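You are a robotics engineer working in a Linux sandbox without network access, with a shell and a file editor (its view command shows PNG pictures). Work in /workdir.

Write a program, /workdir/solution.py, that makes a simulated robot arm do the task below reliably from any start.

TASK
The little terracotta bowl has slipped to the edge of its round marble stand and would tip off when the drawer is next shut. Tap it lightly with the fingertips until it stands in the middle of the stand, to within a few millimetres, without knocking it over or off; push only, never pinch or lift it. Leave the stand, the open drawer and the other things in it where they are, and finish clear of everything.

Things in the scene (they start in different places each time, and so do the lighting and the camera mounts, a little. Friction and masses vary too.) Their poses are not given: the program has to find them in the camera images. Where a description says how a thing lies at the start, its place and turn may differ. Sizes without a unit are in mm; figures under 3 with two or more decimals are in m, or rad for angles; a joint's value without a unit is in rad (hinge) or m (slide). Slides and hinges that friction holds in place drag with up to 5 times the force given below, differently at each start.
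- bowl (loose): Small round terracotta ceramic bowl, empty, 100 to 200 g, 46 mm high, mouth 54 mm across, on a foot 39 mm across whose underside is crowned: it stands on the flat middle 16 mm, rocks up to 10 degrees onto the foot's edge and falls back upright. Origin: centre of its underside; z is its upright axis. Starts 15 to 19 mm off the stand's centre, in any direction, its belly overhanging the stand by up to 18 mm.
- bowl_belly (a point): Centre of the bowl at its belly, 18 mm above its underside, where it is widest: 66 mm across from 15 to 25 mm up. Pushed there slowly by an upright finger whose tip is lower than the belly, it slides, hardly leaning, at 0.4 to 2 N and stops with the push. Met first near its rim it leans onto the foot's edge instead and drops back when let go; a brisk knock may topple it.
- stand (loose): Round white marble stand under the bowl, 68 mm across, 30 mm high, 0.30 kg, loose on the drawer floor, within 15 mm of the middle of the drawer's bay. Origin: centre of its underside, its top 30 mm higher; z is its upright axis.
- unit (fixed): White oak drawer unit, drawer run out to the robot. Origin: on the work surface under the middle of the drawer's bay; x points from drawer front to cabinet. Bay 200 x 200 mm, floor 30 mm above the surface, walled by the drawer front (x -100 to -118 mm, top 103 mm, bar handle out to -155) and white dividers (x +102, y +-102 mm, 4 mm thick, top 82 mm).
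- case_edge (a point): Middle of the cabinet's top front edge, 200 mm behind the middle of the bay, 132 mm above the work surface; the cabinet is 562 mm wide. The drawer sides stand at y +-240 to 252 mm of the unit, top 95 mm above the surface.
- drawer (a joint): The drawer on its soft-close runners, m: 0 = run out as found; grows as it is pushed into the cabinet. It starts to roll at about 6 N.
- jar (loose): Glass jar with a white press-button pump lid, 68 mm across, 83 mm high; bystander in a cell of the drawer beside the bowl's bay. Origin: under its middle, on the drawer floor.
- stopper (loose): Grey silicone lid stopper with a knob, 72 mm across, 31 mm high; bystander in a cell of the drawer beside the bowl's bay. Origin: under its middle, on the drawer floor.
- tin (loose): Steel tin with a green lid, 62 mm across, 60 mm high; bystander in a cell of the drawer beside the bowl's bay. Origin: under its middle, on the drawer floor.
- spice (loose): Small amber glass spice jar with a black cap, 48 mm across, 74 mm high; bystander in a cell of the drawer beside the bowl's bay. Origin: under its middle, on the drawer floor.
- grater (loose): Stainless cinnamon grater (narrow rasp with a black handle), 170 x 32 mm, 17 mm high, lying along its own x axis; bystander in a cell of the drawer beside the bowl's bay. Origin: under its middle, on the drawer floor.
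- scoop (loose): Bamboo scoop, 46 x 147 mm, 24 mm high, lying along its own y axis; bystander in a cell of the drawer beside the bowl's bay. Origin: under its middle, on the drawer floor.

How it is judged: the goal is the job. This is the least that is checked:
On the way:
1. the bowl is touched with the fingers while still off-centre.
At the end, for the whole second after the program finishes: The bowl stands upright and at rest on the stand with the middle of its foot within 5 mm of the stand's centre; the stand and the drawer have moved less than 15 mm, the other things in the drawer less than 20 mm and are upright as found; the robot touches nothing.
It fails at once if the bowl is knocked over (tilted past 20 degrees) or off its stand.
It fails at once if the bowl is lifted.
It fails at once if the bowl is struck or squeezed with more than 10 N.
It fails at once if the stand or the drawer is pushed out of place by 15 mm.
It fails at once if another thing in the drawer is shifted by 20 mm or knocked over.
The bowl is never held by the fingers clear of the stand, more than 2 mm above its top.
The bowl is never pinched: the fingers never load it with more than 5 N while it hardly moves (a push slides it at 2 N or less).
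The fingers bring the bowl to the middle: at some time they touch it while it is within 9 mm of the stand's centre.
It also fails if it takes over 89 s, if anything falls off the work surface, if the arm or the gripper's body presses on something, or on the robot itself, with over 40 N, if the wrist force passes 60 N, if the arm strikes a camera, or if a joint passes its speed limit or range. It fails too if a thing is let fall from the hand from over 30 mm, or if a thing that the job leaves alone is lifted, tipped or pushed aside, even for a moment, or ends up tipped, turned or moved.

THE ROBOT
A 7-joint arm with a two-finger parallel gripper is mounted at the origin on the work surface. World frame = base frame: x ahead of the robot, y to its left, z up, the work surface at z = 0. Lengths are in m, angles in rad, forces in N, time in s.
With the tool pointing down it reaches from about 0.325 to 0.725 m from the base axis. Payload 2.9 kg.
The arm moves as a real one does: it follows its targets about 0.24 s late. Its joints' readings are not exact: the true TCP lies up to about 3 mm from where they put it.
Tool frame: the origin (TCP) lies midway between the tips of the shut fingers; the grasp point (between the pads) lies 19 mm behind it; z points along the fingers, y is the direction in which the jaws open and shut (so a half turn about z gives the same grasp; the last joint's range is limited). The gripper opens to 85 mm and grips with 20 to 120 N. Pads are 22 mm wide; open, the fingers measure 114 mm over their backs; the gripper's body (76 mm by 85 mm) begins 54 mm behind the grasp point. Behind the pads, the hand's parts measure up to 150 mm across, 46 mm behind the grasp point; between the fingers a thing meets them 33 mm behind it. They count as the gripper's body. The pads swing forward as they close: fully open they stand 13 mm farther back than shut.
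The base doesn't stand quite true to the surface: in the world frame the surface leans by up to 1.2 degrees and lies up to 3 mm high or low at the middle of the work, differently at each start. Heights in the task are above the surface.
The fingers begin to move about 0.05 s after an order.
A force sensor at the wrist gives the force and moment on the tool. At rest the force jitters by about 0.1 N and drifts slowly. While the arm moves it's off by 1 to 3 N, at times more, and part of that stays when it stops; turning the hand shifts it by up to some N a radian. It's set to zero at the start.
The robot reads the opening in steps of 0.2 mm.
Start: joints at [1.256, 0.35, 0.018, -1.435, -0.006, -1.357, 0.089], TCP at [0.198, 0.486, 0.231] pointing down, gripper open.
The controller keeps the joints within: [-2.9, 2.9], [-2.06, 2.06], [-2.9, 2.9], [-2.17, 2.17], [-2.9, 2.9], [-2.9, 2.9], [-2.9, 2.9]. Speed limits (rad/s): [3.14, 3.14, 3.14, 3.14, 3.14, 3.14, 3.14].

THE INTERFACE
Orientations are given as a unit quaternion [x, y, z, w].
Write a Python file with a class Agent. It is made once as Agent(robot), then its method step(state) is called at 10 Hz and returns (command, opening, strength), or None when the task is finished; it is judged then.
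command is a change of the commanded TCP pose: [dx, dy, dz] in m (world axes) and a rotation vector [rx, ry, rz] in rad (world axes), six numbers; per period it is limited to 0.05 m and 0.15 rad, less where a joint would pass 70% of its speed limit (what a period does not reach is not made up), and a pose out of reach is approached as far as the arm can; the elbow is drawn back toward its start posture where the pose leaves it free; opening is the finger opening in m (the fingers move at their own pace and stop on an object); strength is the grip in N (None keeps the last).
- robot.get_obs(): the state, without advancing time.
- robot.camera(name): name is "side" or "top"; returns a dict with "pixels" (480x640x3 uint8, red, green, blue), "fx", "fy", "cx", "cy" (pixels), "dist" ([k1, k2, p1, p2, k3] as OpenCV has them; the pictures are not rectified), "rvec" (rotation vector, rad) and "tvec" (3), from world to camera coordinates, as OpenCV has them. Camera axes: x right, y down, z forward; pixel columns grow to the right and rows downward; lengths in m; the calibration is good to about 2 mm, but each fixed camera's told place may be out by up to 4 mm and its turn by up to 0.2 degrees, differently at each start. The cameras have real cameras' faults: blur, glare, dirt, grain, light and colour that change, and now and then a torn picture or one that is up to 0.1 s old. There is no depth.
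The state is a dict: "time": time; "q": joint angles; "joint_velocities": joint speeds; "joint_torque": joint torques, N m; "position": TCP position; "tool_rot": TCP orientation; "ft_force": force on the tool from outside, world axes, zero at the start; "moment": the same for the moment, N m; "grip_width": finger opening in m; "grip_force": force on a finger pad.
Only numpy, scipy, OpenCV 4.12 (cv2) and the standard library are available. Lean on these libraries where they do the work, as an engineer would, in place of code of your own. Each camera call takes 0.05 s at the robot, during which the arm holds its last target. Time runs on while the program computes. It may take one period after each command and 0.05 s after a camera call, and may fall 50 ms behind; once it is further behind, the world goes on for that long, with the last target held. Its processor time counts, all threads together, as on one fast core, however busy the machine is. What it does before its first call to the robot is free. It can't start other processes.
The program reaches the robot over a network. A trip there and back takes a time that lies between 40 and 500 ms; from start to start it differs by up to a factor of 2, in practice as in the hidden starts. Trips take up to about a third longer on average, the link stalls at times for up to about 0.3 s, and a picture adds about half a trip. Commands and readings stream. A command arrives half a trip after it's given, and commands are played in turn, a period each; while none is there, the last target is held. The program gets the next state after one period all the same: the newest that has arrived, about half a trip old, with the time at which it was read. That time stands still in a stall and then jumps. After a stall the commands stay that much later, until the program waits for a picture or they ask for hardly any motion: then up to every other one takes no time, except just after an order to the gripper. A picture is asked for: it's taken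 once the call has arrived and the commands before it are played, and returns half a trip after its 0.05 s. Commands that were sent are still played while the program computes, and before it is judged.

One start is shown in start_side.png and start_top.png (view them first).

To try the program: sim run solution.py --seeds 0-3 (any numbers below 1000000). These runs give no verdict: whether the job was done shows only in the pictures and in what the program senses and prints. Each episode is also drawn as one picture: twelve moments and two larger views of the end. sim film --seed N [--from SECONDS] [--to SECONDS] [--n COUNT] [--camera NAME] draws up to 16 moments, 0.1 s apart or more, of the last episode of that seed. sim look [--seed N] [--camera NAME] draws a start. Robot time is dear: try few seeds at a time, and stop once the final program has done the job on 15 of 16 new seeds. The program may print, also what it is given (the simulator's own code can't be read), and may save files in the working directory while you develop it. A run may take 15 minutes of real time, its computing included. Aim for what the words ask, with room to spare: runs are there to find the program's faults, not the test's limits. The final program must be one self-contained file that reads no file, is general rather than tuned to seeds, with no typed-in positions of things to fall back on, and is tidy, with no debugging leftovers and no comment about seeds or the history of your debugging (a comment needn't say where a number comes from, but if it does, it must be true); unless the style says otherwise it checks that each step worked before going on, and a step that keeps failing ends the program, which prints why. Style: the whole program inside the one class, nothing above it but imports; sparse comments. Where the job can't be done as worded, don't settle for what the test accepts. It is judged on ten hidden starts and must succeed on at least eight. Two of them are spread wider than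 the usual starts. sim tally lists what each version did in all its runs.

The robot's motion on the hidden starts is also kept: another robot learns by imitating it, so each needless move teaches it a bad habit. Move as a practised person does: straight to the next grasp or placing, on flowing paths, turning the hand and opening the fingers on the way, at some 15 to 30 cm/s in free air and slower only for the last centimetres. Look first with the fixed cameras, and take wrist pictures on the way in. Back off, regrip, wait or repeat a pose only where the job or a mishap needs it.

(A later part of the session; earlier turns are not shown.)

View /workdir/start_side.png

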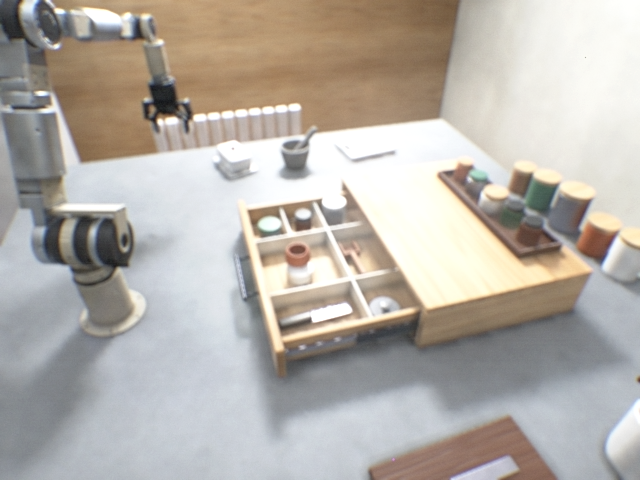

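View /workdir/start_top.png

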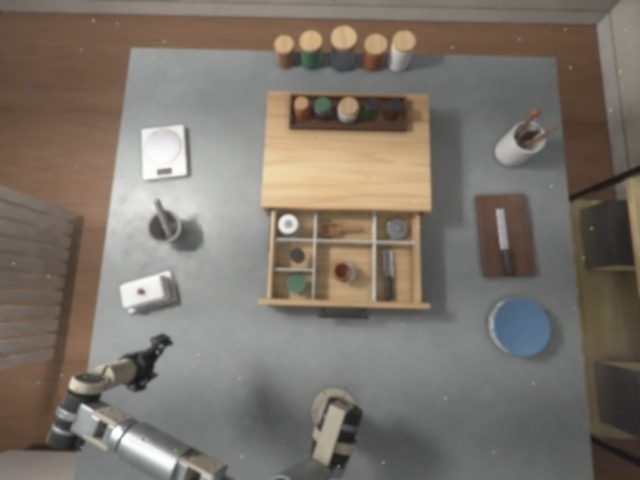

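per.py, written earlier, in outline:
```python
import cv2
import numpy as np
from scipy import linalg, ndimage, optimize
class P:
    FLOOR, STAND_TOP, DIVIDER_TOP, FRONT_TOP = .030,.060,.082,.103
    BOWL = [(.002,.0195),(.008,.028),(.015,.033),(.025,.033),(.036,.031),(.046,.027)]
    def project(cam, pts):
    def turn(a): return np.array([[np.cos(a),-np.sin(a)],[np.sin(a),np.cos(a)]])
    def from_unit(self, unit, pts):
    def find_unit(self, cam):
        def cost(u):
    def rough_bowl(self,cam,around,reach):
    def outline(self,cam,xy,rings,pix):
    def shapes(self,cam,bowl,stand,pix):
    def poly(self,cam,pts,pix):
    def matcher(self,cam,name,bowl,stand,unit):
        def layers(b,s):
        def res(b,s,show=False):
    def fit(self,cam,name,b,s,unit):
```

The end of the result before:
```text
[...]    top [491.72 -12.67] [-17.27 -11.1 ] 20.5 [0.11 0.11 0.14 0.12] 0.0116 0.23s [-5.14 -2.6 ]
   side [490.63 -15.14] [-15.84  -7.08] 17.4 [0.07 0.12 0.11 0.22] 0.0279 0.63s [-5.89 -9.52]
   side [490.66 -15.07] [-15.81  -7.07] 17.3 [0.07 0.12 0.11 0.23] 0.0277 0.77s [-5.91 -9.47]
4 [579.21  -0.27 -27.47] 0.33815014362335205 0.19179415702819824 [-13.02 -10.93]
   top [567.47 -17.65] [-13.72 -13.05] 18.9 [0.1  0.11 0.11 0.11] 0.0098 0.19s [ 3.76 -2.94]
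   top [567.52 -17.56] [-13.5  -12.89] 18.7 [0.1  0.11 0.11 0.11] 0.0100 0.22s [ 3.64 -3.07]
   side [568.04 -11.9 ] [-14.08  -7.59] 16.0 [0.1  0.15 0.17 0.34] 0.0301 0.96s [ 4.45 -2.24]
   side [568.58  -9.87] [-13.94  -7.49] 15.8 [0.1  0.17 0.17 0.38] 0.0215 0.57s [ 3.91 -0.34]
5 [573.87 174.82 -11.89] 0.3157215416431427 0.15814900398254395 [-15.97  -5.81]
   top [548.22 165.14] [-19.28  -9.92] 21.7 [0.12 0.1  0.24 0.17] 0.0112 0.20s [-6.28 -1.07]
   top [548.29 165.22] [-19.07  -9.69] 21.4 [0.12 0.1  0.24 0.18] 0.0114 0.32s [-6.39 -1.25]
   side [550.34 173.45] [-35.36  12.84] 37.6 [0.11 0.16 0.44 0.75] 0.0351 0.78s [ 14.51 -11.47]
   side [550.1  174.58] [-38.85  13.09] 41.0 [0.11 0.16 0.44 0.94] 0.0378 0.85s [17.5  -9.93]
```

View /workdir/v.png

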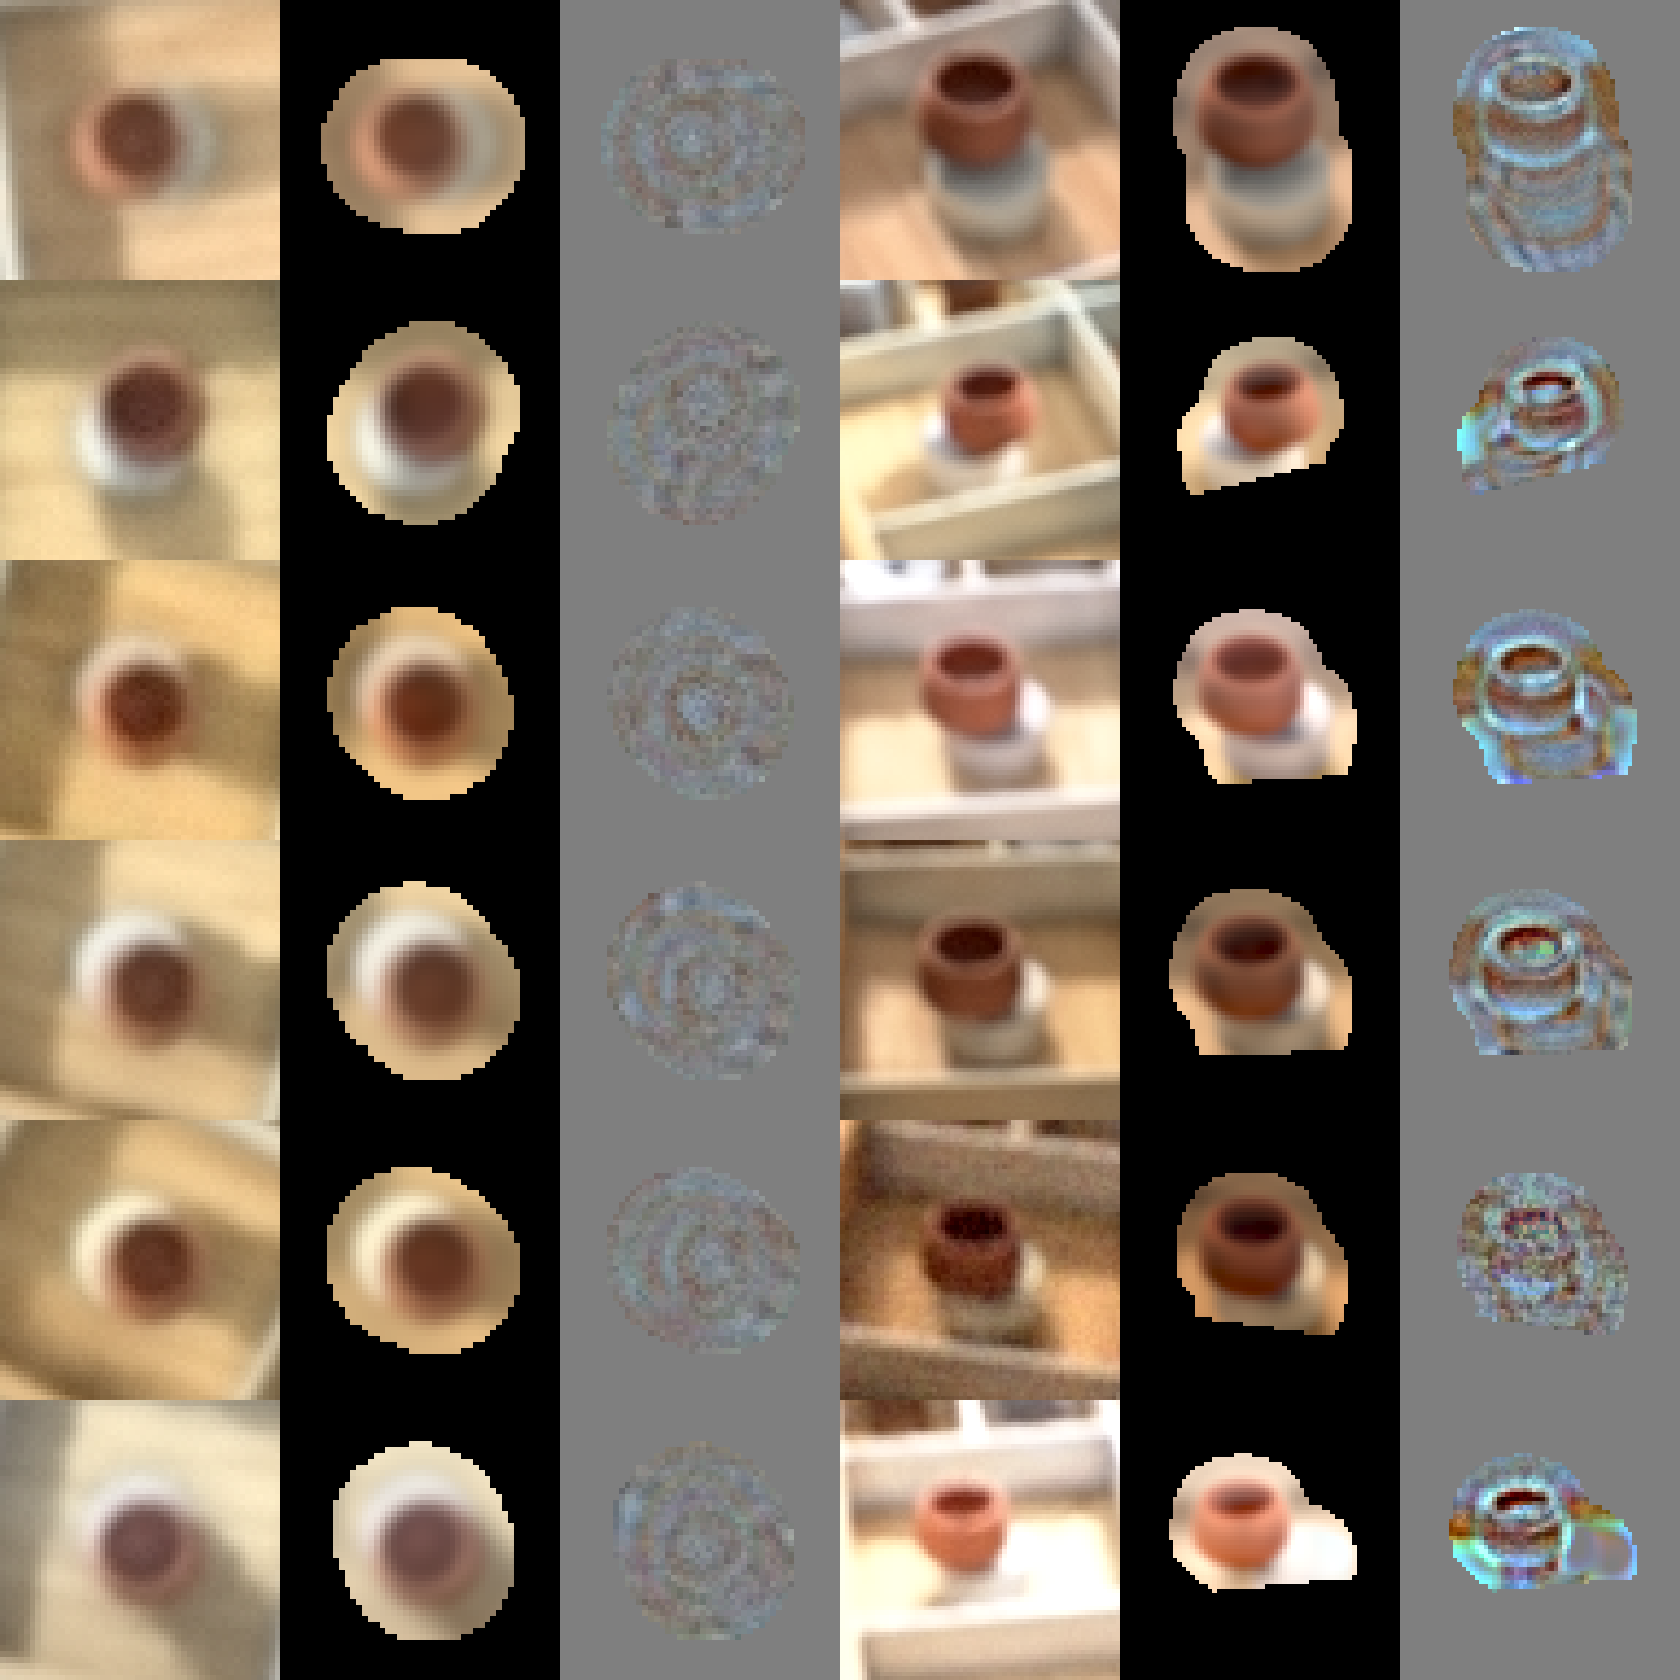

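```bash
cd /workdir; cat > t2.py <<'E'
import os; os.environ['OPENBLAS_NUM_THREADS']='1'
from per import *
import pickle,time,sys,itertools
from multiprocessing import Pool
cv2.setNumThreads(0)
np.set_printoptions(precision=1,suppress=True,linewidth=200)
p=P(); D=[]
for k in range(6):
    d=pickle.load(open(f'data/s{k}.pkl','rb'))
    c=dict(d['top'][0]); c['pixels']=np.mean([x['pixels'] for x in d['top']],0)
    unit,sc=p.find_unit(c); b,s=p.first(c,'top',unit); b,s=p.fit(c,'top',b,s,unit)[:2]; D.append((c,b,s,unit))
def f(a):
    p.GAMMA,p.BLUR['top'],p.MOUTH=a; o=[];E=[]
    for c,b,s,u in D:
        b,s,_,e,r=p.fit(c,'top',b,s,u); o.append((b-s)*1e3);E.append(e/p.GAMMA*1e3)
    o=np.array(o);return a,'%.3f'%np.mean(E),np.array(E),np.hypot(*o.T),np.degrees(np.arctan2(o[:,1],o[:,0]))
for r in Pool(4).map(f,list(itertools.product([1,1.5,2.2],[1.1,1.3,1.5,1.7],[.022,.023,.024]))):print(*r)
E
python3 t2.py
```

```text
(1, 1.1, 0.022) 5.522 [4.9 5.1 5.1 6.4 5.8 5.7] [20.3 20.2 19.6 22.6 23.2 22.2] [  98.1  -46.4 -159.9 -148.8 -137.3 -153.1]
(1, 1.1, 0.023) 5.509 [5.  5.1 5.1 6.3 5.8 5.8] [19.7 20.2 19.6 22.5 22.  22.6] [  98.8  -47.1 -159.5 -147.5 -138.3 -152.8]
(1, 1.1, 0.024) 5.622 [5.1 5.2 5.3 6.4 5.8 5.9] [19.3 20.3 20.  22.7 23.  22.8] [  98.5  -49.4 -159.1 -148.  -137.8 -152.7]
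(1, 1.3, 0.022) 5.282 [4.8 4.9 5.1 6.  5.4 5.5] [20.1 20.  19.6 24.  23.1 22.3] [  98.   -45.8 -159.1 -149.1 -137.2 -152.9]
(1, 1.3, 0.023) 5.266 [4.8 4.9 5.  5.9 5.4 5.6] [19.7 20.  19.5 22.8 22.8 22.4] [  98.7  -46.7 -159.2 -148.  -137.5 -152.6]
(1, 1.3, 0.024) 5.329 [4.9 5.  5.1 6.  5.4 5.7] [19.1 19.9 19.9 22.6 22.8 22.5] [  98.1  -49.1 -158.8 -148.8 -137.7 -152.5]
(1, 1.5, 0.022) 5.177 [4.8 4.9 5.1 5.7 5.2 5.4] [19.8 19.6 18.9 24.2 23.1 22.4] [  98.5  -46.3 -159.3 -149.4 -137.4 -152.7]
(1, 1.5, 0.023) 5.160 [4.8 4.9 5.  5.7 5.2 5.4] [19.3 19.6 19.3 23.7 22.7 22.3] [  98.8  -46.9 -159.4 -148.6 -137.7 -152.4]
(1, 1.5, 0.024) 5.187 [4.8 4.9 5.  5.7 5.2 5.5] [18.7 19.6 19.6 23.6 22.5 22.1] [  98.7  -48.8 -158.7 -149.1 -137.9 -152.3]
(1, 1.7, 0.022) 5.184 [4.8 5.  5.2 5.6 5.2 5.3] [19.2 19.2 18.5 23.9 22.4 21.5] [  99.1  -47.3 -159.3 -149.7 -137.9 -152.5]
(1, 1.7, 0.023) 5.173 [4.8 5.  5.1 5.5 5.2 5.4] [18.7 19.2 18.4 23.5 22.3 21.4] [  99.5  -47.9 -160.  -149.  -138.  -152.2]
(1, 1.7, 0.024) 5.186 [4.8 5.  5.1 5.5 5.2 5.5] [18.1 18.9 18.5 23.3 22.  20.7] [  99.2  -49.3 -159.7 -149.3 -138.2 -152.2]
(1.5, 1.1, 0.022) 4.892 [4.4 4.6 4.5 5.7 4.9 5.2] [20.3 19.9 18.9 22.9 22.2 22.5] [  98.3  -46.3 -157.9 -147.8 -136.3 -153.1]
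(1.5, 1.1, 0.023) 4.866 [4.4 4.6 4.4 5.6 4.9 5.3] [19.7 19.8 19.4 22.1 22.3 22.6] [  98.9  -46.9 -158.1 -147.1 -136.9 -153. ]
(1.5, 1.1, 0.024) 4.923 [4.5 4.6 4.5 5.6 4.9 5.4] [19.3 19.7 19.2 21.9 21.4 22.7] [  98.5  -47.5 -158.  -147.6 -137.2 -152.9]
(1.5, 1.3, 0.022) 4.647 [4.3 4.4 4.4 5.2 4.5 5. ] [20.2 19.6 18.6 22.9 21.8 22.4] [  98.4  -46.4 -157.6 -148.2 -136.3 -152.9]
(1.5, 1.3, 0.023) 4.626 [4.3 4.4 4.3 5.2 4.5 5. ] [19.7 19.6 18.6 22.5 21.8 22.3] [  98.7  -46.3 -158.6 -147.4 -136.7 -152.7]
(1.5, 1.3, 0.024) 4.650 [4.3 4.4 4.3 5.2 4.6 5.1] [19.1 19.4 18.8 21.9 21.4 22.2] [  98.4  -47.4 -157.7 -147.8 -136.7 -152.6]
(1.5, 1.5, 0.022) 4.541 [4.3 4.4 4.4 5.  4.4 4.8] [19.8 19.2 17.9 22.6 21.1 22.1] [  99.   -46.9 -157.6 -148.  -136.5 -152.4]
(1.5, 1.5, 0.023) 4.530 [4.3 4.4 4.3 5.  4.4 4.9] [19.3 19.2 18.1 22.1 21.  22. ] [  99.4  -46.8 -158.  -147.7 -136.7 -152.2]
(1.5, 1.5, 0.024) 4.538 [4.3 4.4 4.3 5.  4.4 4.9] [18.7 18.9 18.1 21.5 20.7 21.5] [  99.   -47.8 -157.6 -147.9 -136.8 -152.2]
(1.5, 1.7, 0.022) 4.552 [4.3 4.5 4.4 4.9 4.3 4.8] [19.3 18.7 16.6 21.5 19.9 20.3] [  99.5  -47.9 -158.2 -148.4 -137.3 -152.4]
(1.5, 1.7, 0.023) 4.552 [4.3 4.5 4.4 4.9 4.3 4.9] [18.6 18.7 16.3 21.3 19.3 19.6] [ 100.2  -48.1 -159.2 -148.3 -137.7 -152.2]
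(1.5, 1.7, 0.024) 4.558 [4.3 4.5 4.4 4.9 4.4 4.9] [18.  18.4 16.2 20.7 19.  19. ] [ 100.1  -49.  -159.7 -148.6 -138.3 -152.3]
(2.2, 1.1, 0.022) 4.604 [4.2 4.5 4.2 5.3 4.4 5.1] [20.1 19.3 17.9 21.2 20.4 22.4] [  99.7  -46.1 -156.4 -147.  -135.5 -153. ]
(2.2, 1.1, 0.023) 4.583 [4.2 4.4 4.2 5.3 4.4 5.1] [19.4 19.3 18.  21.1 20.1 22.3] [  99.5  -46.  -156.6 -147.  -136.2 -153. ]
(2.2, 1.1, 0.024) 4.603 [4.2 4.4 4.2 5.3 4.4 5.1] [19.  19.  18.1 20.9 20.  22.3] [  99.   -47.1 -156.6 -147.1 -136.3 -152.8]
(2.2, 1.3, 0.022) 4.406 [4.1 4.4 4.1 5.  4.1 4.8] [20.2 18.9 17.5 20.9 19.4 22. ] [ 100.1  -46.8 -156.1 -147.1 -136.2 -152.6]
(2.2, 1.3, 0.023) 4.391 [4.1 4.3 4.1 4.9 4.1 4.8] [19.4 18.9 17.5 20.7 19.3 21.7] [ 100.1  -46.7 -156.5 -147.2 -136.4 -152.8]
(2.2, 1.3, 0.024) 4.392 [4.1 4.3 4.1 4.9 4.1 4.9] [18.9 18.7 17.4 20.5 19.  21.7] [  99.3  -47.4 -156.5 -147.1 -136.6 -152.8]
(2.2, 1.5, 0.022) 4.350 [4.1 4.4 4.1 4.8 4.  4.7] [19.9 18.1 16.1 20.  18.5 21.1] [ 100.6  -48.6 -157.6 -147.9 -137.  -152.3]
(2.2, 1.5, 0.023) 4.345 [4.1 4.4 4.1 4.8 4.  4.8] [19.1 18.4 16.  20.  18.3 20.5] [ 100.8  -48.  -158.2 -148.1 -137.2 -152.3]
(2.2, 1.5, 0.024) 4.345 [4.1 4.4 4.1 4.8 4.  4.8] [18.5 18.2 15.6 19.8 18.  20.3] [ 100.1  -48.3 -158.7 -147.9 -137.3 -152.3]
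(2.2, 1.7, 0.022) 4.425 [4.2 4.5 4.2 4.8 4.1 4.8] [19.3 17.7 14.3 18.7 17.2 19.3] [ 101.3  -50.  -159.  -148.4 -138.8 -151.9]
(2.2, 1.7, 0.023) 4.429 [4.2 4.5 4.2 4.8 4.1 4.8] [18.6 17.8 14.  18.7 17.1 19.1] [ 101.4  -49.7 -159.3 -148.6 -138.9 -151.8]
(2.2, 1.7, 0.024) 4.438 [4.1 4.5 4.2 4.8 4.1 4.8] [17.7 17.7 13.9 18.5 16.7 18.5] [ 101.5  -49.9 -159.8 -148.4 -139.  -151.8]
```

```bash
cd /workdir; sed -i "s/'top':1.3/'top':1.5/" per.py; cat per.py > exp.py; cat >> exp.py <<'E'
import pickle
from scipy.spatial.transform import Rotation as Rot
from scipy.interpolate import BSpline
class Agent(P):
    def __init__(s,robot): s.robot=robot; s.g=s.job(); s.log=[]; s.pics={}; s.ph=0
    def step(s,st):
        s.st=st
        c=next(s.g,None)
        s.log.append(np.r_[st['time'],s.ph,s.cmd,st['position'],st['ft_force'],st['moment'],st['tool_rot'],st['q']])
        if c is None:
            pickle.dump(dict(log=np.array(s.log),pics=s.pics,info=s.info),open('data/e_%d.pkl'%int(abs(s.pics['a'][0]['tvec'][0])*1e7),'wb')); return None
        return c,.003,20
    def snap(s,k): s.pics[k]=[s.robot.camera(n) for n in('top','side')]
    def go(s,pts,T,rot=np.zeros(3)):
        pts=np.vstack([s.cmd,pts]); k=min(2,len(pts)-1)
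        sp=BSpline(np.r_[[0]*k,np.linspace(0,1,len(pts)-k+1),[1]*k],pts,k)(np.linspace(0,1,300))
        L=np.r_[0,np.cumsum(np.linalg.norm(np.diff(sp,axis=0),axis=1))]
        n=int(T*10); t=np.arange(n+1)/n; u=10*t**3-15*t**4+6*t**5; t2=np.minimum(t/.75,1); r=3*t2**2-2*t2**3
        for i in range(1,n+1):
            p=np.array([np.interp(u[i]*L[-1],L,c) for c in sp.T]); d=p-s.cmd; s.cmd=p
            yield np.r_[d,rot*(r[i]-r[i-1])]
    def job(s):
        s.cmd=s.st['position'].copy(); s.snap('a'); c,c2=s.pics['a']
        unit,_=s.find_unit(c); b,st=s.first(c,'top',unit)
        for i in range(2): b,st=s.fit(c,'top',b,st,unit)[:2]
        b2=s.rough_bowl(c2,b,.02); b2=s.fit(c2,'side',b2,st+b2-b,unit+np.r_[b2-b,0])[0]
        n=(st-b)/np.linalg.norm(st-b); B=(b+b2)/2; s.info=dict(unit=unit,b=b,s=st,b2=b2,n=n,B=B); print(s.info)
        yaw=(np.arctan2(n[1],n[0])-.5+np.pi/2)%np.pi-np.pi/2+.5
        rot=(Rot.from_euler('xz',[np.pi,yaw])*Rot.from_quat(s.st['tool_rot']).inv()).as_rotvec()
        p=B-n*.054
        yield from s.go([[*p,.21],[*p,.125],[*p,.071]],3.8,rot)
        s.ph=1
        for i in range(10): yield np.zeros(6)
        s.snap('b'); s.ph=2
        for i in range(27):
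            s.cmd=s.cmd+np.r_[n*.001,0]; yield np.r_[n*.001,0,0,0,0]
        s.ph=3
        for i in range(10): yield np.zeros(6)
        s.snap('c'); s.ph=4
        q=s.cmd[:2]-n*.012
        yield from s.go([[*q,.071],[*q,.13],[*q,.2],[q[0]-.1,q[1]+.12,.2]],2)
        for i in range(3): yield np.zeros(6)
        s.snap('d')
E
sim run exp.py --seeds 0-3; i=0; for k in 207208 414943 83643 330506; do mv data/e_$k.pkl data/e$i.pkl; i=$((i+1)); done
cat > t3.py <<'E'
from per import *
import pickle
np.set_printoptions(precision=2,suppress=True,linewidth=200)
rows=[]
for k in range(4):
    d=pickle.load(open(f'data/e{k}.pkl','rb')); I=d['info']; n=I['n']; R=np.array([[*n,0],[-n[1],n[0],0],[0,0,1]]); o=np.r_[I['B']-n*.044,0]
    print(k)
    for l in d['log'][34:]:
        if l[1]<4: print('%.2f %d'%tuple(l[:2]),*['%6.1f'%x for x in np.r_[(R@(l[2:5]-o))[0]*1e3,R@(l[5:8]-o)*1e3]],'|',*['%5.2f'%x for x in R@l[8:11]],'|',*['%4.0f'%x for x in (R@l[11:14]*1e3)])
    r=[]
    for j in (0,1):
      for key in 'bcd':
        c=d['pics'][key][j];u,v=P.project(c,[*I['B'],.08])[0].astype(int)
        r.append(cv2.resize(c['pixels'][v-45:v+45,u-45:u+45],(320,320),interpolation=cv2.INTER_CUBIC))
    rows.append(np.hstack(r))
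cv2.imwrite('v.png',np.vstack(rows)[...,::-1])
E
python3 t3.py
```

View /workdir/v.png

```text
seed 0: ran (16.56 s, 0.89 s of it while the program computed)
  peaks (forces smoothed over 0.04 s; joint_speed as a share of its limit): {'wrist_N': 1.83, 'joint_speed': 0.38}
  printed:
    {'unit': array([ 0.5318435 , -0.1459644 ,  0.09675972]), 'b': array([ 0.53498209, -0.12161969]), 's': array([ 0.53834962, -0.14008246]), 'b2': array([ 0.53086534, -0.12487109]), 'n': array([ 0.17943582, -0.98376968]), 'B': array([ 0.53292371, -0.12324539])}
seed 1: ran (15.42 s, 0.32 s of it while the program computed)
  peaks (forces smoothed over 0.04 s; joint_speed as a share of its limit): {'wrist_N': 2.15, 'joint_speed': 0.19}
  printed:
    {'unit': array([0.48390682, 0.2213433 , 0.0192162 ]), 'b': array([0.49241937, 0.2062139 ]), 's': array([0.48030651, 0.21974361]), 'b2': array([0.49877195, 0.1984056 ]), 'n': array([-0.66701892,  0.74504078]), 'B': array([0.49559566, 0.20230975])}
seed 2: ran (15.91 s, 0.41 s of it while the program computed)
  peaks (forces smoothed over 0.04 s; joint_speed as a share of its limit): {'wrist_N': 2.15, 'joint_speed': 0.21}
  printed:
    {'unit': array([ 0.55398661,  0.01712377, -0.22195352]), 'b': array([0.54254566, 0.01268245]), 's': array([0.55755679, 0.01833582]), 'b2': array([0.53907595, 0.01697152]), 'n': array([0.93583243, 0.35244526]), 'B': array([0.54081081, 0.01482699])}
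seed 3: ran (14.87 s, 0.42 s of it while the program computed)
  peaks (forces smoothed over 0.04 s; joint_speed as a share of its limit): {'wrist_N': 1.69, 'joint_speed': 0.22}
  printed:
    {'unit': array([ 5.14666727e-01, -3.91164244e-04, -2.62655443e-01]), 'b': array([ 0.49195465, -0.01263487]), 's': array([ 0.50882032, -0.00214272]), 'b2': array([ 0.49057749, -0.01466081]), 'n': array([0.84910267, 0.52822784]), 'B': array([ 0.49126607, -0.01364784])}
seed 0 drawn, picture: /workdir/pics/film_10_0.png
seed 1 drawn, picture: /workdir/pics/film_10_1.png
seed 2 drawn, picture: /workdir/pics/film_10_2.png
seed 3 drawn, picture: /workdir/pics/film_10_3.png
4 run
0
5.04 0  -10.0   -5.9   -2.0  148.1 |  0.56 -0.85 -0.52 |  -17   -5    1
5.15 0  -10.0   -3.1   -0.9  130.3 |  0.21 -2.33 -1.24 |  -36   -3   -0
5.25 0  -10.0   -1.9   -0.5  115.9 |  1.15 -1.00  0.14 |  -36    6   -7
5.34 0  -10.0   -2.3   -0.1  104.1 | -0.04 -0.81  0.02 |  -31    7    3
5.44 1  -10.0   -4.8    0.4   92.7 | -0.08 -1.04 -0.01 |  -32    3    5
5.53 1  -10.0   -7.3    0.9   85.4 |  0.12 -0.97  0.34 |  -30    3    1
5.62 1  -10.0  -10.9    1.8   79.2 | -0.31 -1.16 -0.16 |  -27   -4    1
5.74 1  -10.0  -12.1    1.9   74.8 |  0.31 -0.71  0.32 |  -39   -6    2
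5.83 1  -10.0  -10.8    1.5   73.3 | -0.00 -0.78 -0.02 |  -24   13   -8
5.94 1  -10.0   -9.7    1.1   72.0 | -0.11 -0.52  0.06 |  -18    1   10
6.03 1  -10.0   -9.2    0.8   71.3 | -0.34 -0.74  0.19 |  -30   14   -1
6.14 1  -10.0   -8.9    0.5   70.4 | -0.36 -0.93 -0.03 |  -21   18   -6
6.24 1  -10.0   -8.8    0.2   69.7 | -0.24 -0.93 -0.04 |  -24    4    1
6.34 1  -10.0   -8.7    0.0   69.0 | -0.23 -0.83  0.01 |  -16   11   -2
6.42 2   -9.0   -8.8   -0.1   68.7 | -0.26 -0.97 -0.35 |  -30   15   -1
7.46 2   -8.0   -8.7    0.7   71.3 | -0.37 -0.94 -0.01 |  -25   14    2
7.55 2   -7.0   -8.7    0.7   71.3 | -0.34 -0.89  0.00 |  -31   15   -1
7.65 2   -6.0   -8.7    0.7   71.3 | -0.28 -0.88 -0.03 |  -28   12   -6
7.74 2   -5.0   -8.6    0.7   71.3 | -0.45 -0.87 -0.05 |  -24   15   -3
7.85 2   -4.0   -8.2    0.7   71.2 | -0.33 -0.73  0.00 |  -25    7    4
7.93 2   -3.0   -7.7    0.7   71.2 | -0.61 -0.70  0.06 |  -20    9   -3
8.06 2   -2.0   -6.6    0.6   71.2 | -0.39 -0.71 -0.13 |  -26   11   -4
8.15 2   -1.0   -5.8    0.6   71.1 | -0.24 -0.99  0.00 |  -25   13    3
8.25 2    0.0   -4.8    0.5   71.0 | -0.03 -0.82  0.10 |  -28    8   -3
8.35 2    1.0   -3.8    0.5   71.0 |  0.05 -1.14  0.34 |  -32    8    2
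8.45 2    2.0   -2.9    0.4   70.9 | -0.24 -1.11  0.22 |  -29   12   -1
8.55 2    3.0   -1.9    0.3   70.8 | -0.31 -0.80  0.07 |  -21   57   -0
8.66 2    4.0   -1.3   -0.2   70.6 | -0.31 -0.92  0.07 |  -41  102    0
8.73 2    5.0   -0.7   -0.9   70.6 | -0.86 -1.16  0.78 |  -86  108   -9
8.85 2    6.0    0.5   -1.1   70.4 | -0.88 -0.99  0.10 |  -40   97   -4
8.95 2    7.0    1.6   -1.2   70.3 | -0.63 -1.46  0.14 |  -54   98   -4
9.05 2    8.0    2.8   -0.5   70.7 | -0.36 -1.21  0.21 |  -39   84   -1
9.15 2    9.0    3.9   -0.1   71.0 | -0.57 -0.83  0.06 |  -41   91    2
9.24 2   10.0    4.9    0.3   71.2 | -0.67 -0.97 -0.11 |  -43   89   -4
9.35 2   11.0    6.1    0.5   71.4 | -0.61 -0.73 -0.06 |  -35   97    0
9.45 2   12.0    7.2    0.7   71.5 | -0.68 -0.92  0.05 |  -42   93   -4
9.55 2   13.0    8.2    0.9   71.6 | -0.58 -0.80 -0.25 |  -48   90   -6
9.64 2   14.0    9.2    1.0   71.7 | -0.23 -0.64  0.02 |  -44   88    1
9.73 2   15.0   10.1    1.2   71.8 | -0.46 -0.94 -0.15 |  -48   83   -1
9.85 2   16.0   11.1    1.0   72.0 | -0.54 -0.89  0.11 |  -44   88   -4
9.95 2   17.0   12.1    1.0   72.1 | -0.64 -1.01 -0.01 |  -43   84   -1
10.05 3   17.0   13.1    1.0   72.3 | -0.81 -1.05 -0.14 |  -48   88    1
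10.15 3   17.0   14.1    1.1   72.4 | -0.93 -0.81 -0.17 |  -42   93    2
10.25 3   17.0   15.1    1.1   72.6 | -0.76 -1.22  0.02 |  -36   91    3
10.34 3   17.0   16.0    1.1   72.7 | -0.49 -0.95 -0.17 |  -47   92   -6
10.46 3   17.0   17.1    1.1   72.5 | -0.69 -0.81 -0.21 |  -45   89   -4
10.55 3   17.0   17.8    0.9   72.0 | -0.61 -0.84  0.03 |  -51   87  -13
10.64 3   17.0   18.1    0.8   71.7 | -0.35 -0.92 -0.07 |  -46   81   -6
10.74 3   17.0   18.2    0.8   71.5 | -0.48 -0.86  0.06 |  -40   86   -0
10.84 3   17.0   18.3    0.9   71.5 | -0.56 -0.91 -0.03 |  -42   78   -4
10.94 3   17.0   18.4    1.0   71.4 | -0.56 -0.87  0.01 |  -40   83   -2
1
4.33 0  -10.0  -17.8   -5.3  128.0 |  1.49  0.64 -0.05 |   10  -26  -19
4.42 0  -10.0  -17.4   -5.2  114.3 |  1.15  1.21  0.73 |   12  -25  -24
4.52 0  -10.0  -16.0   -4.6  102.4 |  1.76  0.17  0.11 |    7  -47  -18
4.62 0  -10.0  -15.1   -4.0   92.2 |  1.63  0.54  0.09 |   11  -32  -16
4.73 1  -10.0  -13.6   -4.0   83.6 |  1.66  0.50  0.29 |    4  -35  -15
4.83 1  -10.0  -12.6   -4.2   78.9 |  2.35  0.21 -0.34 |  -14  -60  -19
4.92 1  -10.0  -13.9   -3.2   75.5 |  1.87  0.94 -0.32 |    7  -27  -22
5.03 1  -10.0  -14.6   -2.8   73.5 |  1.71  0.92  0.13 |    4  -24  -14
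5.13 1  -10.0  -15.0   -2.4   71.8 |  1.76  0.48  0.21 |    2  -30  -19
5.23 1  -10.0  -15.1   -2.0   70.4 |  2.12  0.30  0.02 |    2  -25  -14
5.33 1  -10.0  -15.1   -1.6   69.2 |  2.03  0.84  0.08 |    6  -28  -16
5.42 1  -10.0  -15.0   -1.4   68.5 |  1.86  0.79 -0.29 |    9  -28  -16
5.51 1  -10.0  -15.1   -1.6   69.1 |  1.81  0.73  0.16 |    1  -28  -18
5.63 1  -10.0  -15.2   -1.9   70.2 |  1.98  0.59  0.09 |    8  -31  -20
5.73 2   -9.0  -15.2   -2.1   70.8 |  2.09  0.79  0.04 |   10  -27  -22
6.59 2   -8.0  -15.2   -2.3   71.5 |  1.94  0.90 -0.00 |    6  -27  -18
6.69 2   -7.0  -15.2   -2.3   71.5 |  1.99  0.88  0.11 |   11  -30  -20
6.79 2   -6.0  -15.2   -2.3   71.5 |  1.89  0.85 -0.01 |    5  -25  -19
6.89 2   -5.0  -14.9   -2.2   71.5 |  1.80  0.95 -0.04 |    4  -25  -21
6.99 2   -4.0  -14.4   -2.3   71.5 |  1.82  0.72 -0.01 |    5  -19  -17
7.07 2   -3.0  -13.8   -2.3   71.5 |  1.60  0.77 -0.01 |    8  -32  -14
7.19 2   -2.0  -12.7   -2.3   71.5 |  2.02  0.90 -0.09 |   13  -31  -20
7.28 2   -1.0  -11.9   -2.3   71.5 |  1.55  1.00 -0.15 |   18  -35  -17
7.38 2   -0.0  -10.9   -2.3   71.5 |  1.87  1.05  0.10 |    5  -32  -18
7.48 2    1.0   -9.8   -2.3   71.5 |  1.83  0.92  0.10 |    7  -39  -18
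7.59 2    2.0   -8.7   -2.3   71.5 |  1.90  0.98 -0.05 |    9  -38  -17
7.67 2    3.0   -7.9   -2.3   71.5 |  1.50  0.94 -0.01 |    4  -26  -18
7.79 2    4.0   -6.7   -2.3   71.5 |  1.71  1.04  0.36 |    3  -29  -18
7.89 2    5.0   -5.7   -2.3   71.5 |  1.76  0.74 -0.04 |    1  -31  -21
7.97 2    6.0   -5.0   -2.3   71.5 |  1.62  0.66  0.19 |    7  -30  -12
8.09 2    7.0   -3.9   -2.3   71.5 |  1.81  0.78  0.15 |    3  -32  -21
8.19 2    8.0   -2.9   -2.3   71.5 |  1.95  0.58 -0.05 |    6  -33  -16
8.29 2    9.0   -1.9   -2.3   71.5 |  2.05  0.90  0.29 |    4  -30  -17
8.38 2   10.0   -1.0   -2.3   71.5 |  1.77  0.92  0.32 |    4  -28  -16
8.49 2   11.0    0.1   -2.3   71.5 |  1.79  0.63 -0.13 |    7  -26  -17
8.59 2   12.0    0.9   -2.3   71.6 |  1.61  0.72  0.05 |   -7   34  -17
8.69 2   13.0    1.9   -2.3   71.6 |  1.50  0.84 -0.01 |   -6   25  -21
8.78 2   14.0    2.9   -2.3   71.6 |  1.47  0.61  0.04 |   -9   21  -23
8.89 2   15.0    4.0   -2.3   71.6 |  1.45  0.96  0.10 |   -7   29  -16
8.99 2   16.0    4.9   -2.2   71.5 |  1.55  0.79  0.08 |  -11   26  -16
9.09 2   17.0    5.8   -2.2   71.5 |  1.44  0.80  0.03 |   -9   28  -23
9.18 3   17.0    6.6   -2.1   71.5 |  1.38  0.66  0.31 |   -9   36  -21
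9.28 3   17.0    7.4   -2.1   71.5 |  1.59  0.64  0.21 |  -15   22  -22
9.38 3   17.0    8.2   -2.0   71.5 |  1.44  0.98  0.23 |   -7   27  -19
9.49 3   17.0    9.1   -1.9   71.5 |  1.57  0.64 -0.00 |  -13   29  -14
9.58 3   17.0   10.0   -2.0   71.5 |  1.74  0.52  0.52 |   -6   29  -21
9.69 3   17.0   10.9   -2.1   71.5 |  1.36  0.44  0.37 |   -7   23  -15
9.79 3   17.0   11.5   -2.3   71.5 |  1.40  0.85  0.56 |   -6   26  -26
9.88 3   17.0   12.0   -2.4   71.5 |  1.46  0.83  0.27 |    4   29  -18
9.98 3   17.0   12.6   -2.6   71.5 |  1.58  0.75  0.06 |    8   24  -16
10.07 3   17.0   13.0   -2.8   71.5 |  1.55  0.76  0.21 |    9   10  -18
2
4.52 0  -10.0  -12.2   -4.0  136.7 | -1.13  0.19  1.10 |  -15    0   -5
4.62 0  -10.0  -12.0   -5.6  121.7 | -0.49 -0.91  0.89 |    3    4   -2
4.71 0  -10.0  -11.9   -6.1  109.8 | -0.61 -1.05  0.79 |    3    9    1
4.82 0  -10.0  -11.3   -4.9   97.2 |  0.48  0.28 -0.29 |   -3   -2   -6
4.90 1  -10.0  -10.7   -2.9   89.2 | -0.43 -0.48 -0.26 |   -2   -1   -7
5.01 1  -10.0   -9.7    0.4   81.4 | -0.52 -0.66 -0.95 |    3    2   -2
5.12 1  -10.0   -9.2    2.1   76.4 | -0.44 -0.52 -0.51 |    7  -10   -6
5.22 1  -10.0   -9.7    0.9   73.9 | -0.39 -0.29 -0.40 |   -1   -3   -5
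5.30 1  -10.0   -9.9    0.3   72.7 | -0.40 -0.03 -0.16 |    5   -5   -9
5.41 1  -10.0  -10.2   -0.2   71.5 | -0.50  0.27  0.13 |   -6   -8   -3
5.52 1  -10.0  -10.6   -0.5   70.4 | -0.72 -0.06  0.26 |    1   -6   -8
5.62 1  -10.0  -10.9   -0.6   69.5 | -0.41 -0.10  0.21 |   -1  -10   -9
5.72 1  -10.0  -11.2   -0.6   68.8 | -0.38 -0.24 -0.01 |    3    0    4
5.82 1  -10.0  -10.9   -0.7   69.4 | -0.28 -0.21  0.01 |   -5  -12   -4
5.92 2   -9.0  -10.7   -0.7   70.1 | -0.52 -0.30  0.23 |    2  -15  -10
6.86 2   -8.0  -10.3   -0.7   71.3 | -0.28 -0.18  0.09 |   -2   -6   -8
6.93 2   -7.0  -10.3   -0.7   71.3 | -0.28 -0.25  0.12 |    5   -3    0
7.06 2   -6.0  -10.3   -0.7   71.3 | -0.23 -0.20  0.09 |    5    0   -9
7.16 2   -5.0  -10.3   -0.7   71.2 | -0.29 -0.22  0.14 |    5   -2   -7
7.25 2   -4.0  -10.1   -0.6   71.1 | -0.48 -0.18  0.10 |   -2   -2   -1
7.36 2   -3.0   -9.8   -0.5   70.9 | -0.39 -0.01  0.16 |    3   -7   -3
7.46 2   -2.0   -9.5   -0.4   70.6 | -0.27 -0.12  0.10 |    3   -5    4
7.56 2   -1.0   -8.8   -0.3   70.6 | -0.43 -0.15  0.03 |    7    8   -5
7.65 2    0.0   -7.0   -0.6   71.4 | -0.44 -0.32  0.11 |    5   -7   -6
7.76 2    1.0   -5.5   -0.7   72.1 | -0.65 -0.05 -0.21 |    5   -6    0
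7.86 2    2.0   -4.1   -0.8   72.7 | -0.75 -0.16  0.05 |    5   -5    1
7.95 2    3.0   -3.2   -0.8   72.9 | -0.68 -0.29  0.38 |    7   47    0
8.05 2    4.0   -3.1   -0.5   72.4 | -0.86 -0.00  0.61 |   22  119   -2
8.15 2    5.0   -2.0   -0.6   71.9 | -0.84 -0.32  0.62 |   23   89    6
8.26 2    6.0   -0.7   -0.7   71.6 | -0.84  0.01  0.27 |   24   91   -5
8.36 2    7.0    0.5   -0.7   71.4 | -0.85 -0.07  0.33 |   17   70   -1
8.45 2    8.0    1.4   -0.7   71.3 | -0.62 -0.49  0.30 |   20   92   -3
8.54 2    9.0    2.4   -0.7   71.3 | -0.58 -0.17  0.39 |   24   92    2
8.65 2   10.0    3.5   -0.7   71.3 | -0.81 -0.32  0.38 |   22   90   -5
8.75 2   11.0    4.5   -0.7   71.3 | -0.68 -0.23  0.14 |   29   88   -1
8.86 2   12.0    5.6   -0.7   71.3 | -0.95 -0.23  0.48 |   24   89    2
8.96 2   13.0    6.6   -0.7   71.3 | -0.95 -0.09  0.28 |   26   87    1
9.04 2   14.0    7.5   -0.7   71.3 | -0.85 -0.19  0.48 |   25   92   -3
9.16 2   15.0    8.6   -0.7   71.3 | -0.86 -0.37  0.21 |   23   93    1
9.26 2   16.0    9.6   -0.7   71.3 | -0.72 -0.09  0.20 |   28   86    4
9.34 2   17.0   10.5   -0.7   71.3 | -0.69 -0.06  0.55 |   23   84   -2
9.45 3   17.0   11.6   -0.7   71.3 | -0.80 -0.08  0.44 |   28   93   -3
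9.56 3   17.0   12.6   -0.7   71.3 | -0.85 -0.31  0.46 |   25   81   -0
9.62 3   17.0   13.2   -0.7   71.3 | -1.03 -0.14  0.33 |   29   88   -0
9.76 3   17.0   14.6   -0.7   71.3 | -1.01 -0.17  0.36 |   26   87   -1
9.85 3   17.0   15.5   -0.7   71.3 | -0.81 -0.00  0.41 |   29   81    4
9.96 3   17.0   16.1   -0.7   71.3 | -0.91 -0.19  0.24 |   22   76   -5
10.05 3   17.0   16.4   -0.7   71.3 | -0.83 -0.11  0.42 |   24   84    4
10.16 3   17.0   16.5   -0.7   71.2 | -0.87 -0.03  0.25 |   30   85   -4
10.24 3   17.0   16.6   -0.7   71.1 | -0.93 -0.17  0.28 |   28   85   -2
10.35 3   17.0   16.8   -0.8   71.1 | -0.88 -0.10  0.16 |   28   80    0
3
4.31 0  -10.0   -9.0    0.5  128.6 |  0.00 -0.42  0.54 |   11   25   -1
4.41 0  -10.0   -9.1   -0.3  115.4 |  0.21  0.15  0.25 |   20   23   -3
4.51 0  -10.0   -9.0   -0.3  104.0 |  0.04  0.40 -0.09 |   20   28    1
4.60 0  -10.0   -8.8    0.3   95.0 | -0.04  0.46  0.52 |   21   13   -4
4.69 1  -10.0   -8.6    0.8   88.2 | -0.00  0.05  0.56 |   19   15    3
4.80 1  -10.0   -8.4    1.5   82.6 | -0.17  0.26 -0.34 |   15   22    1
4.91 1  -10.0   -8.1    2.2   79.3 | -0.12  0.70  0.12 |   16   25   -4
5.01 1  -10.0   -8.3    1.8   77.8 | -0.20  0.11  0.43 |   14   20   -7
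5.11 1  -10.0   -8.6    1.7   76.6 | -0.21 -0.27  0.41 |   11   15   -7
5.20 1  -10.0   -8.8    1.7   75.7 | -0.23  0.12  0.32 |   20   19   -4
5.31 1  -10.0   -9.2    1.8   74.7 |  0.00  0.03  0.27 |   12   19   -4
5.40 1  -10.0   -9.3    1.8   74.4 | -0.11  0.25  0.46 |   24   13    1
5.51 1  -10.0   -9.1    1.6   75.1 | -0.19  0.07  0.24 |   17   16   -5
5.61 1  -10.0   -8.9    1.5   75.7 | -0.02  0.07  0.48 |   18   20   -0
5.71 2   -9.0   -8.8    1.5   76.0 | -0.04  0.28  0.64 |   15   14   -5
6.37 2   -8.0   -8.6    1.4   76.5 | -0.06  0.08  0.38 |   19   21   -6
6.47 2   -7.0   -8.6    1.4   76.5 | -0.01  0.15  0.42 |   18   14    2
6.56 2   -6.0   -8.6    1.4   76.5 | -0.09  0.12  0.47 |   17   16   -5
6.67 2   -5.0   -8.3    1.6   76.3 | -0.00  0.27  0.55 |   13   15   -3
6.78 2   -4.0   -7.8    1.7   76.1 |  0.08  0.24  0.58 |   18   16    0
6.88 2   -3.0   -7.3    1.9   75.8 | -0.29  0.24  0.40 |   19   23   -1
6.97 2   -2.0   -6.8    2.1   75.6 | -0.07  0.30  0.40 |   21   19   -3
7.07 2   -1.0   -6.2    2.3   75.4 | -0.61  0.20  0.40 |   31   40   -3
7.17 2    0.0   -4.4    1.8   76.0 | -0.38  0.07  0.16 |   16   13    0
7.28 2    1.0   -2.8    1.5   76.5 | -0.29  0.15  0.28 |   14   23   -6
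7.32 2    2.0   -2.3    1.5   76.6 | -0.42  0.16  0.31 |   20   21   -4
7.47 2    3.0   -0.4    1.4   77.2 | -0.10  0.16  0.37 |   15   23    2
7.57 2    4.0    0.5    1.3   77.4 | -0.21  0.02  0.20 |   16   17   -6
7.67 2    5.0    1.4    1.3   77.6 | -0.45  0.01  0.48 |   17   21    2
7.78 2    6.0    2.4    1.2   77.8 | -0.56 -0.07  0.34 |   20   23   -4
7.87 2    7.0    3.2    1.3   77.5 | -0.48 -0.06  0.54 |   22   23   -7
7.97 2    8.0    4.1    1.3   77.1 | -0.27  0.27  0.33 |    7   18    2
8.07 2    9.0    4.4    1.5   76.8 | -0.57 -0.11  0.77 |    4   80   -2
8.18 2   10.0    5.0    1.9   76.6 | -0.78 -0.12  0.53 |   15   99    1
8.27 2   11.0    6.1    1.8   76.6 | -0.86  0.28  0.91 |   23   98   -1
8.38 2   12.0    7.3    1.7   76.5 | -0.90 -0.05  0.96 |   21  102    2
8.47 2   13.0    8.5    1.6   76.5 | -0.81  0.03  0.92 |   20  106   -3
8.57 2   14.0    9.6    1.5   76.5 | -0.58  0.08  0.57 |   15  106    5
8.68 2   15.0   10.8    1.4   76.5 | -0.64  0.20  0.85 |   12  105    4
8.78 2   16.0   12.0    1.3   76.5 | -0.73  0.44  0.73 |   23  106   -0
8.88 2   17.0   12.9    1.4   76.5 | -0.93  0.16  0.64 |   17  110    3
8.96 3   17.0   13.7    1.4   76.5 | -0.47  0.03  0.68 |   18  103    0
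9.07 3   17.0   14.8    1.4   76.5 | -0.43  0.30  0.72 |   15  103    1
9.17 3   17.0   15.8    1.4   76.5 | -0.60  0.13  0.98 |   24  106   -0
9.28 3   17.0   16.8    1.4   76.5 | -1.04  0.14  0.76 |   15   99   -2
9.38 3   17.0   17.6    1.4   76.5 | -0.89  0.36  0.81 |   19   97   -7
9.47 3   17.0   18.0    1.4   76.5 | -0.88  0.12  0.80 |   16   97   -3
9.57 3   17.0   18.2    1.4   76.4 | -0.79  0.14  0.92 |   21   99    2
9.68 3   17.0   18.3    1.4   76.3 | -0.84  0.06  0.86 |   20   95   -5
9.77 3   17.0   18.4    1.3   76.3 | -0.70  0.16  0.99 |   17  101   -1
9.88 3   17.0   18.6    1.3   76.2 | -0.83  0.16  0.84 |   17   92   -1
```

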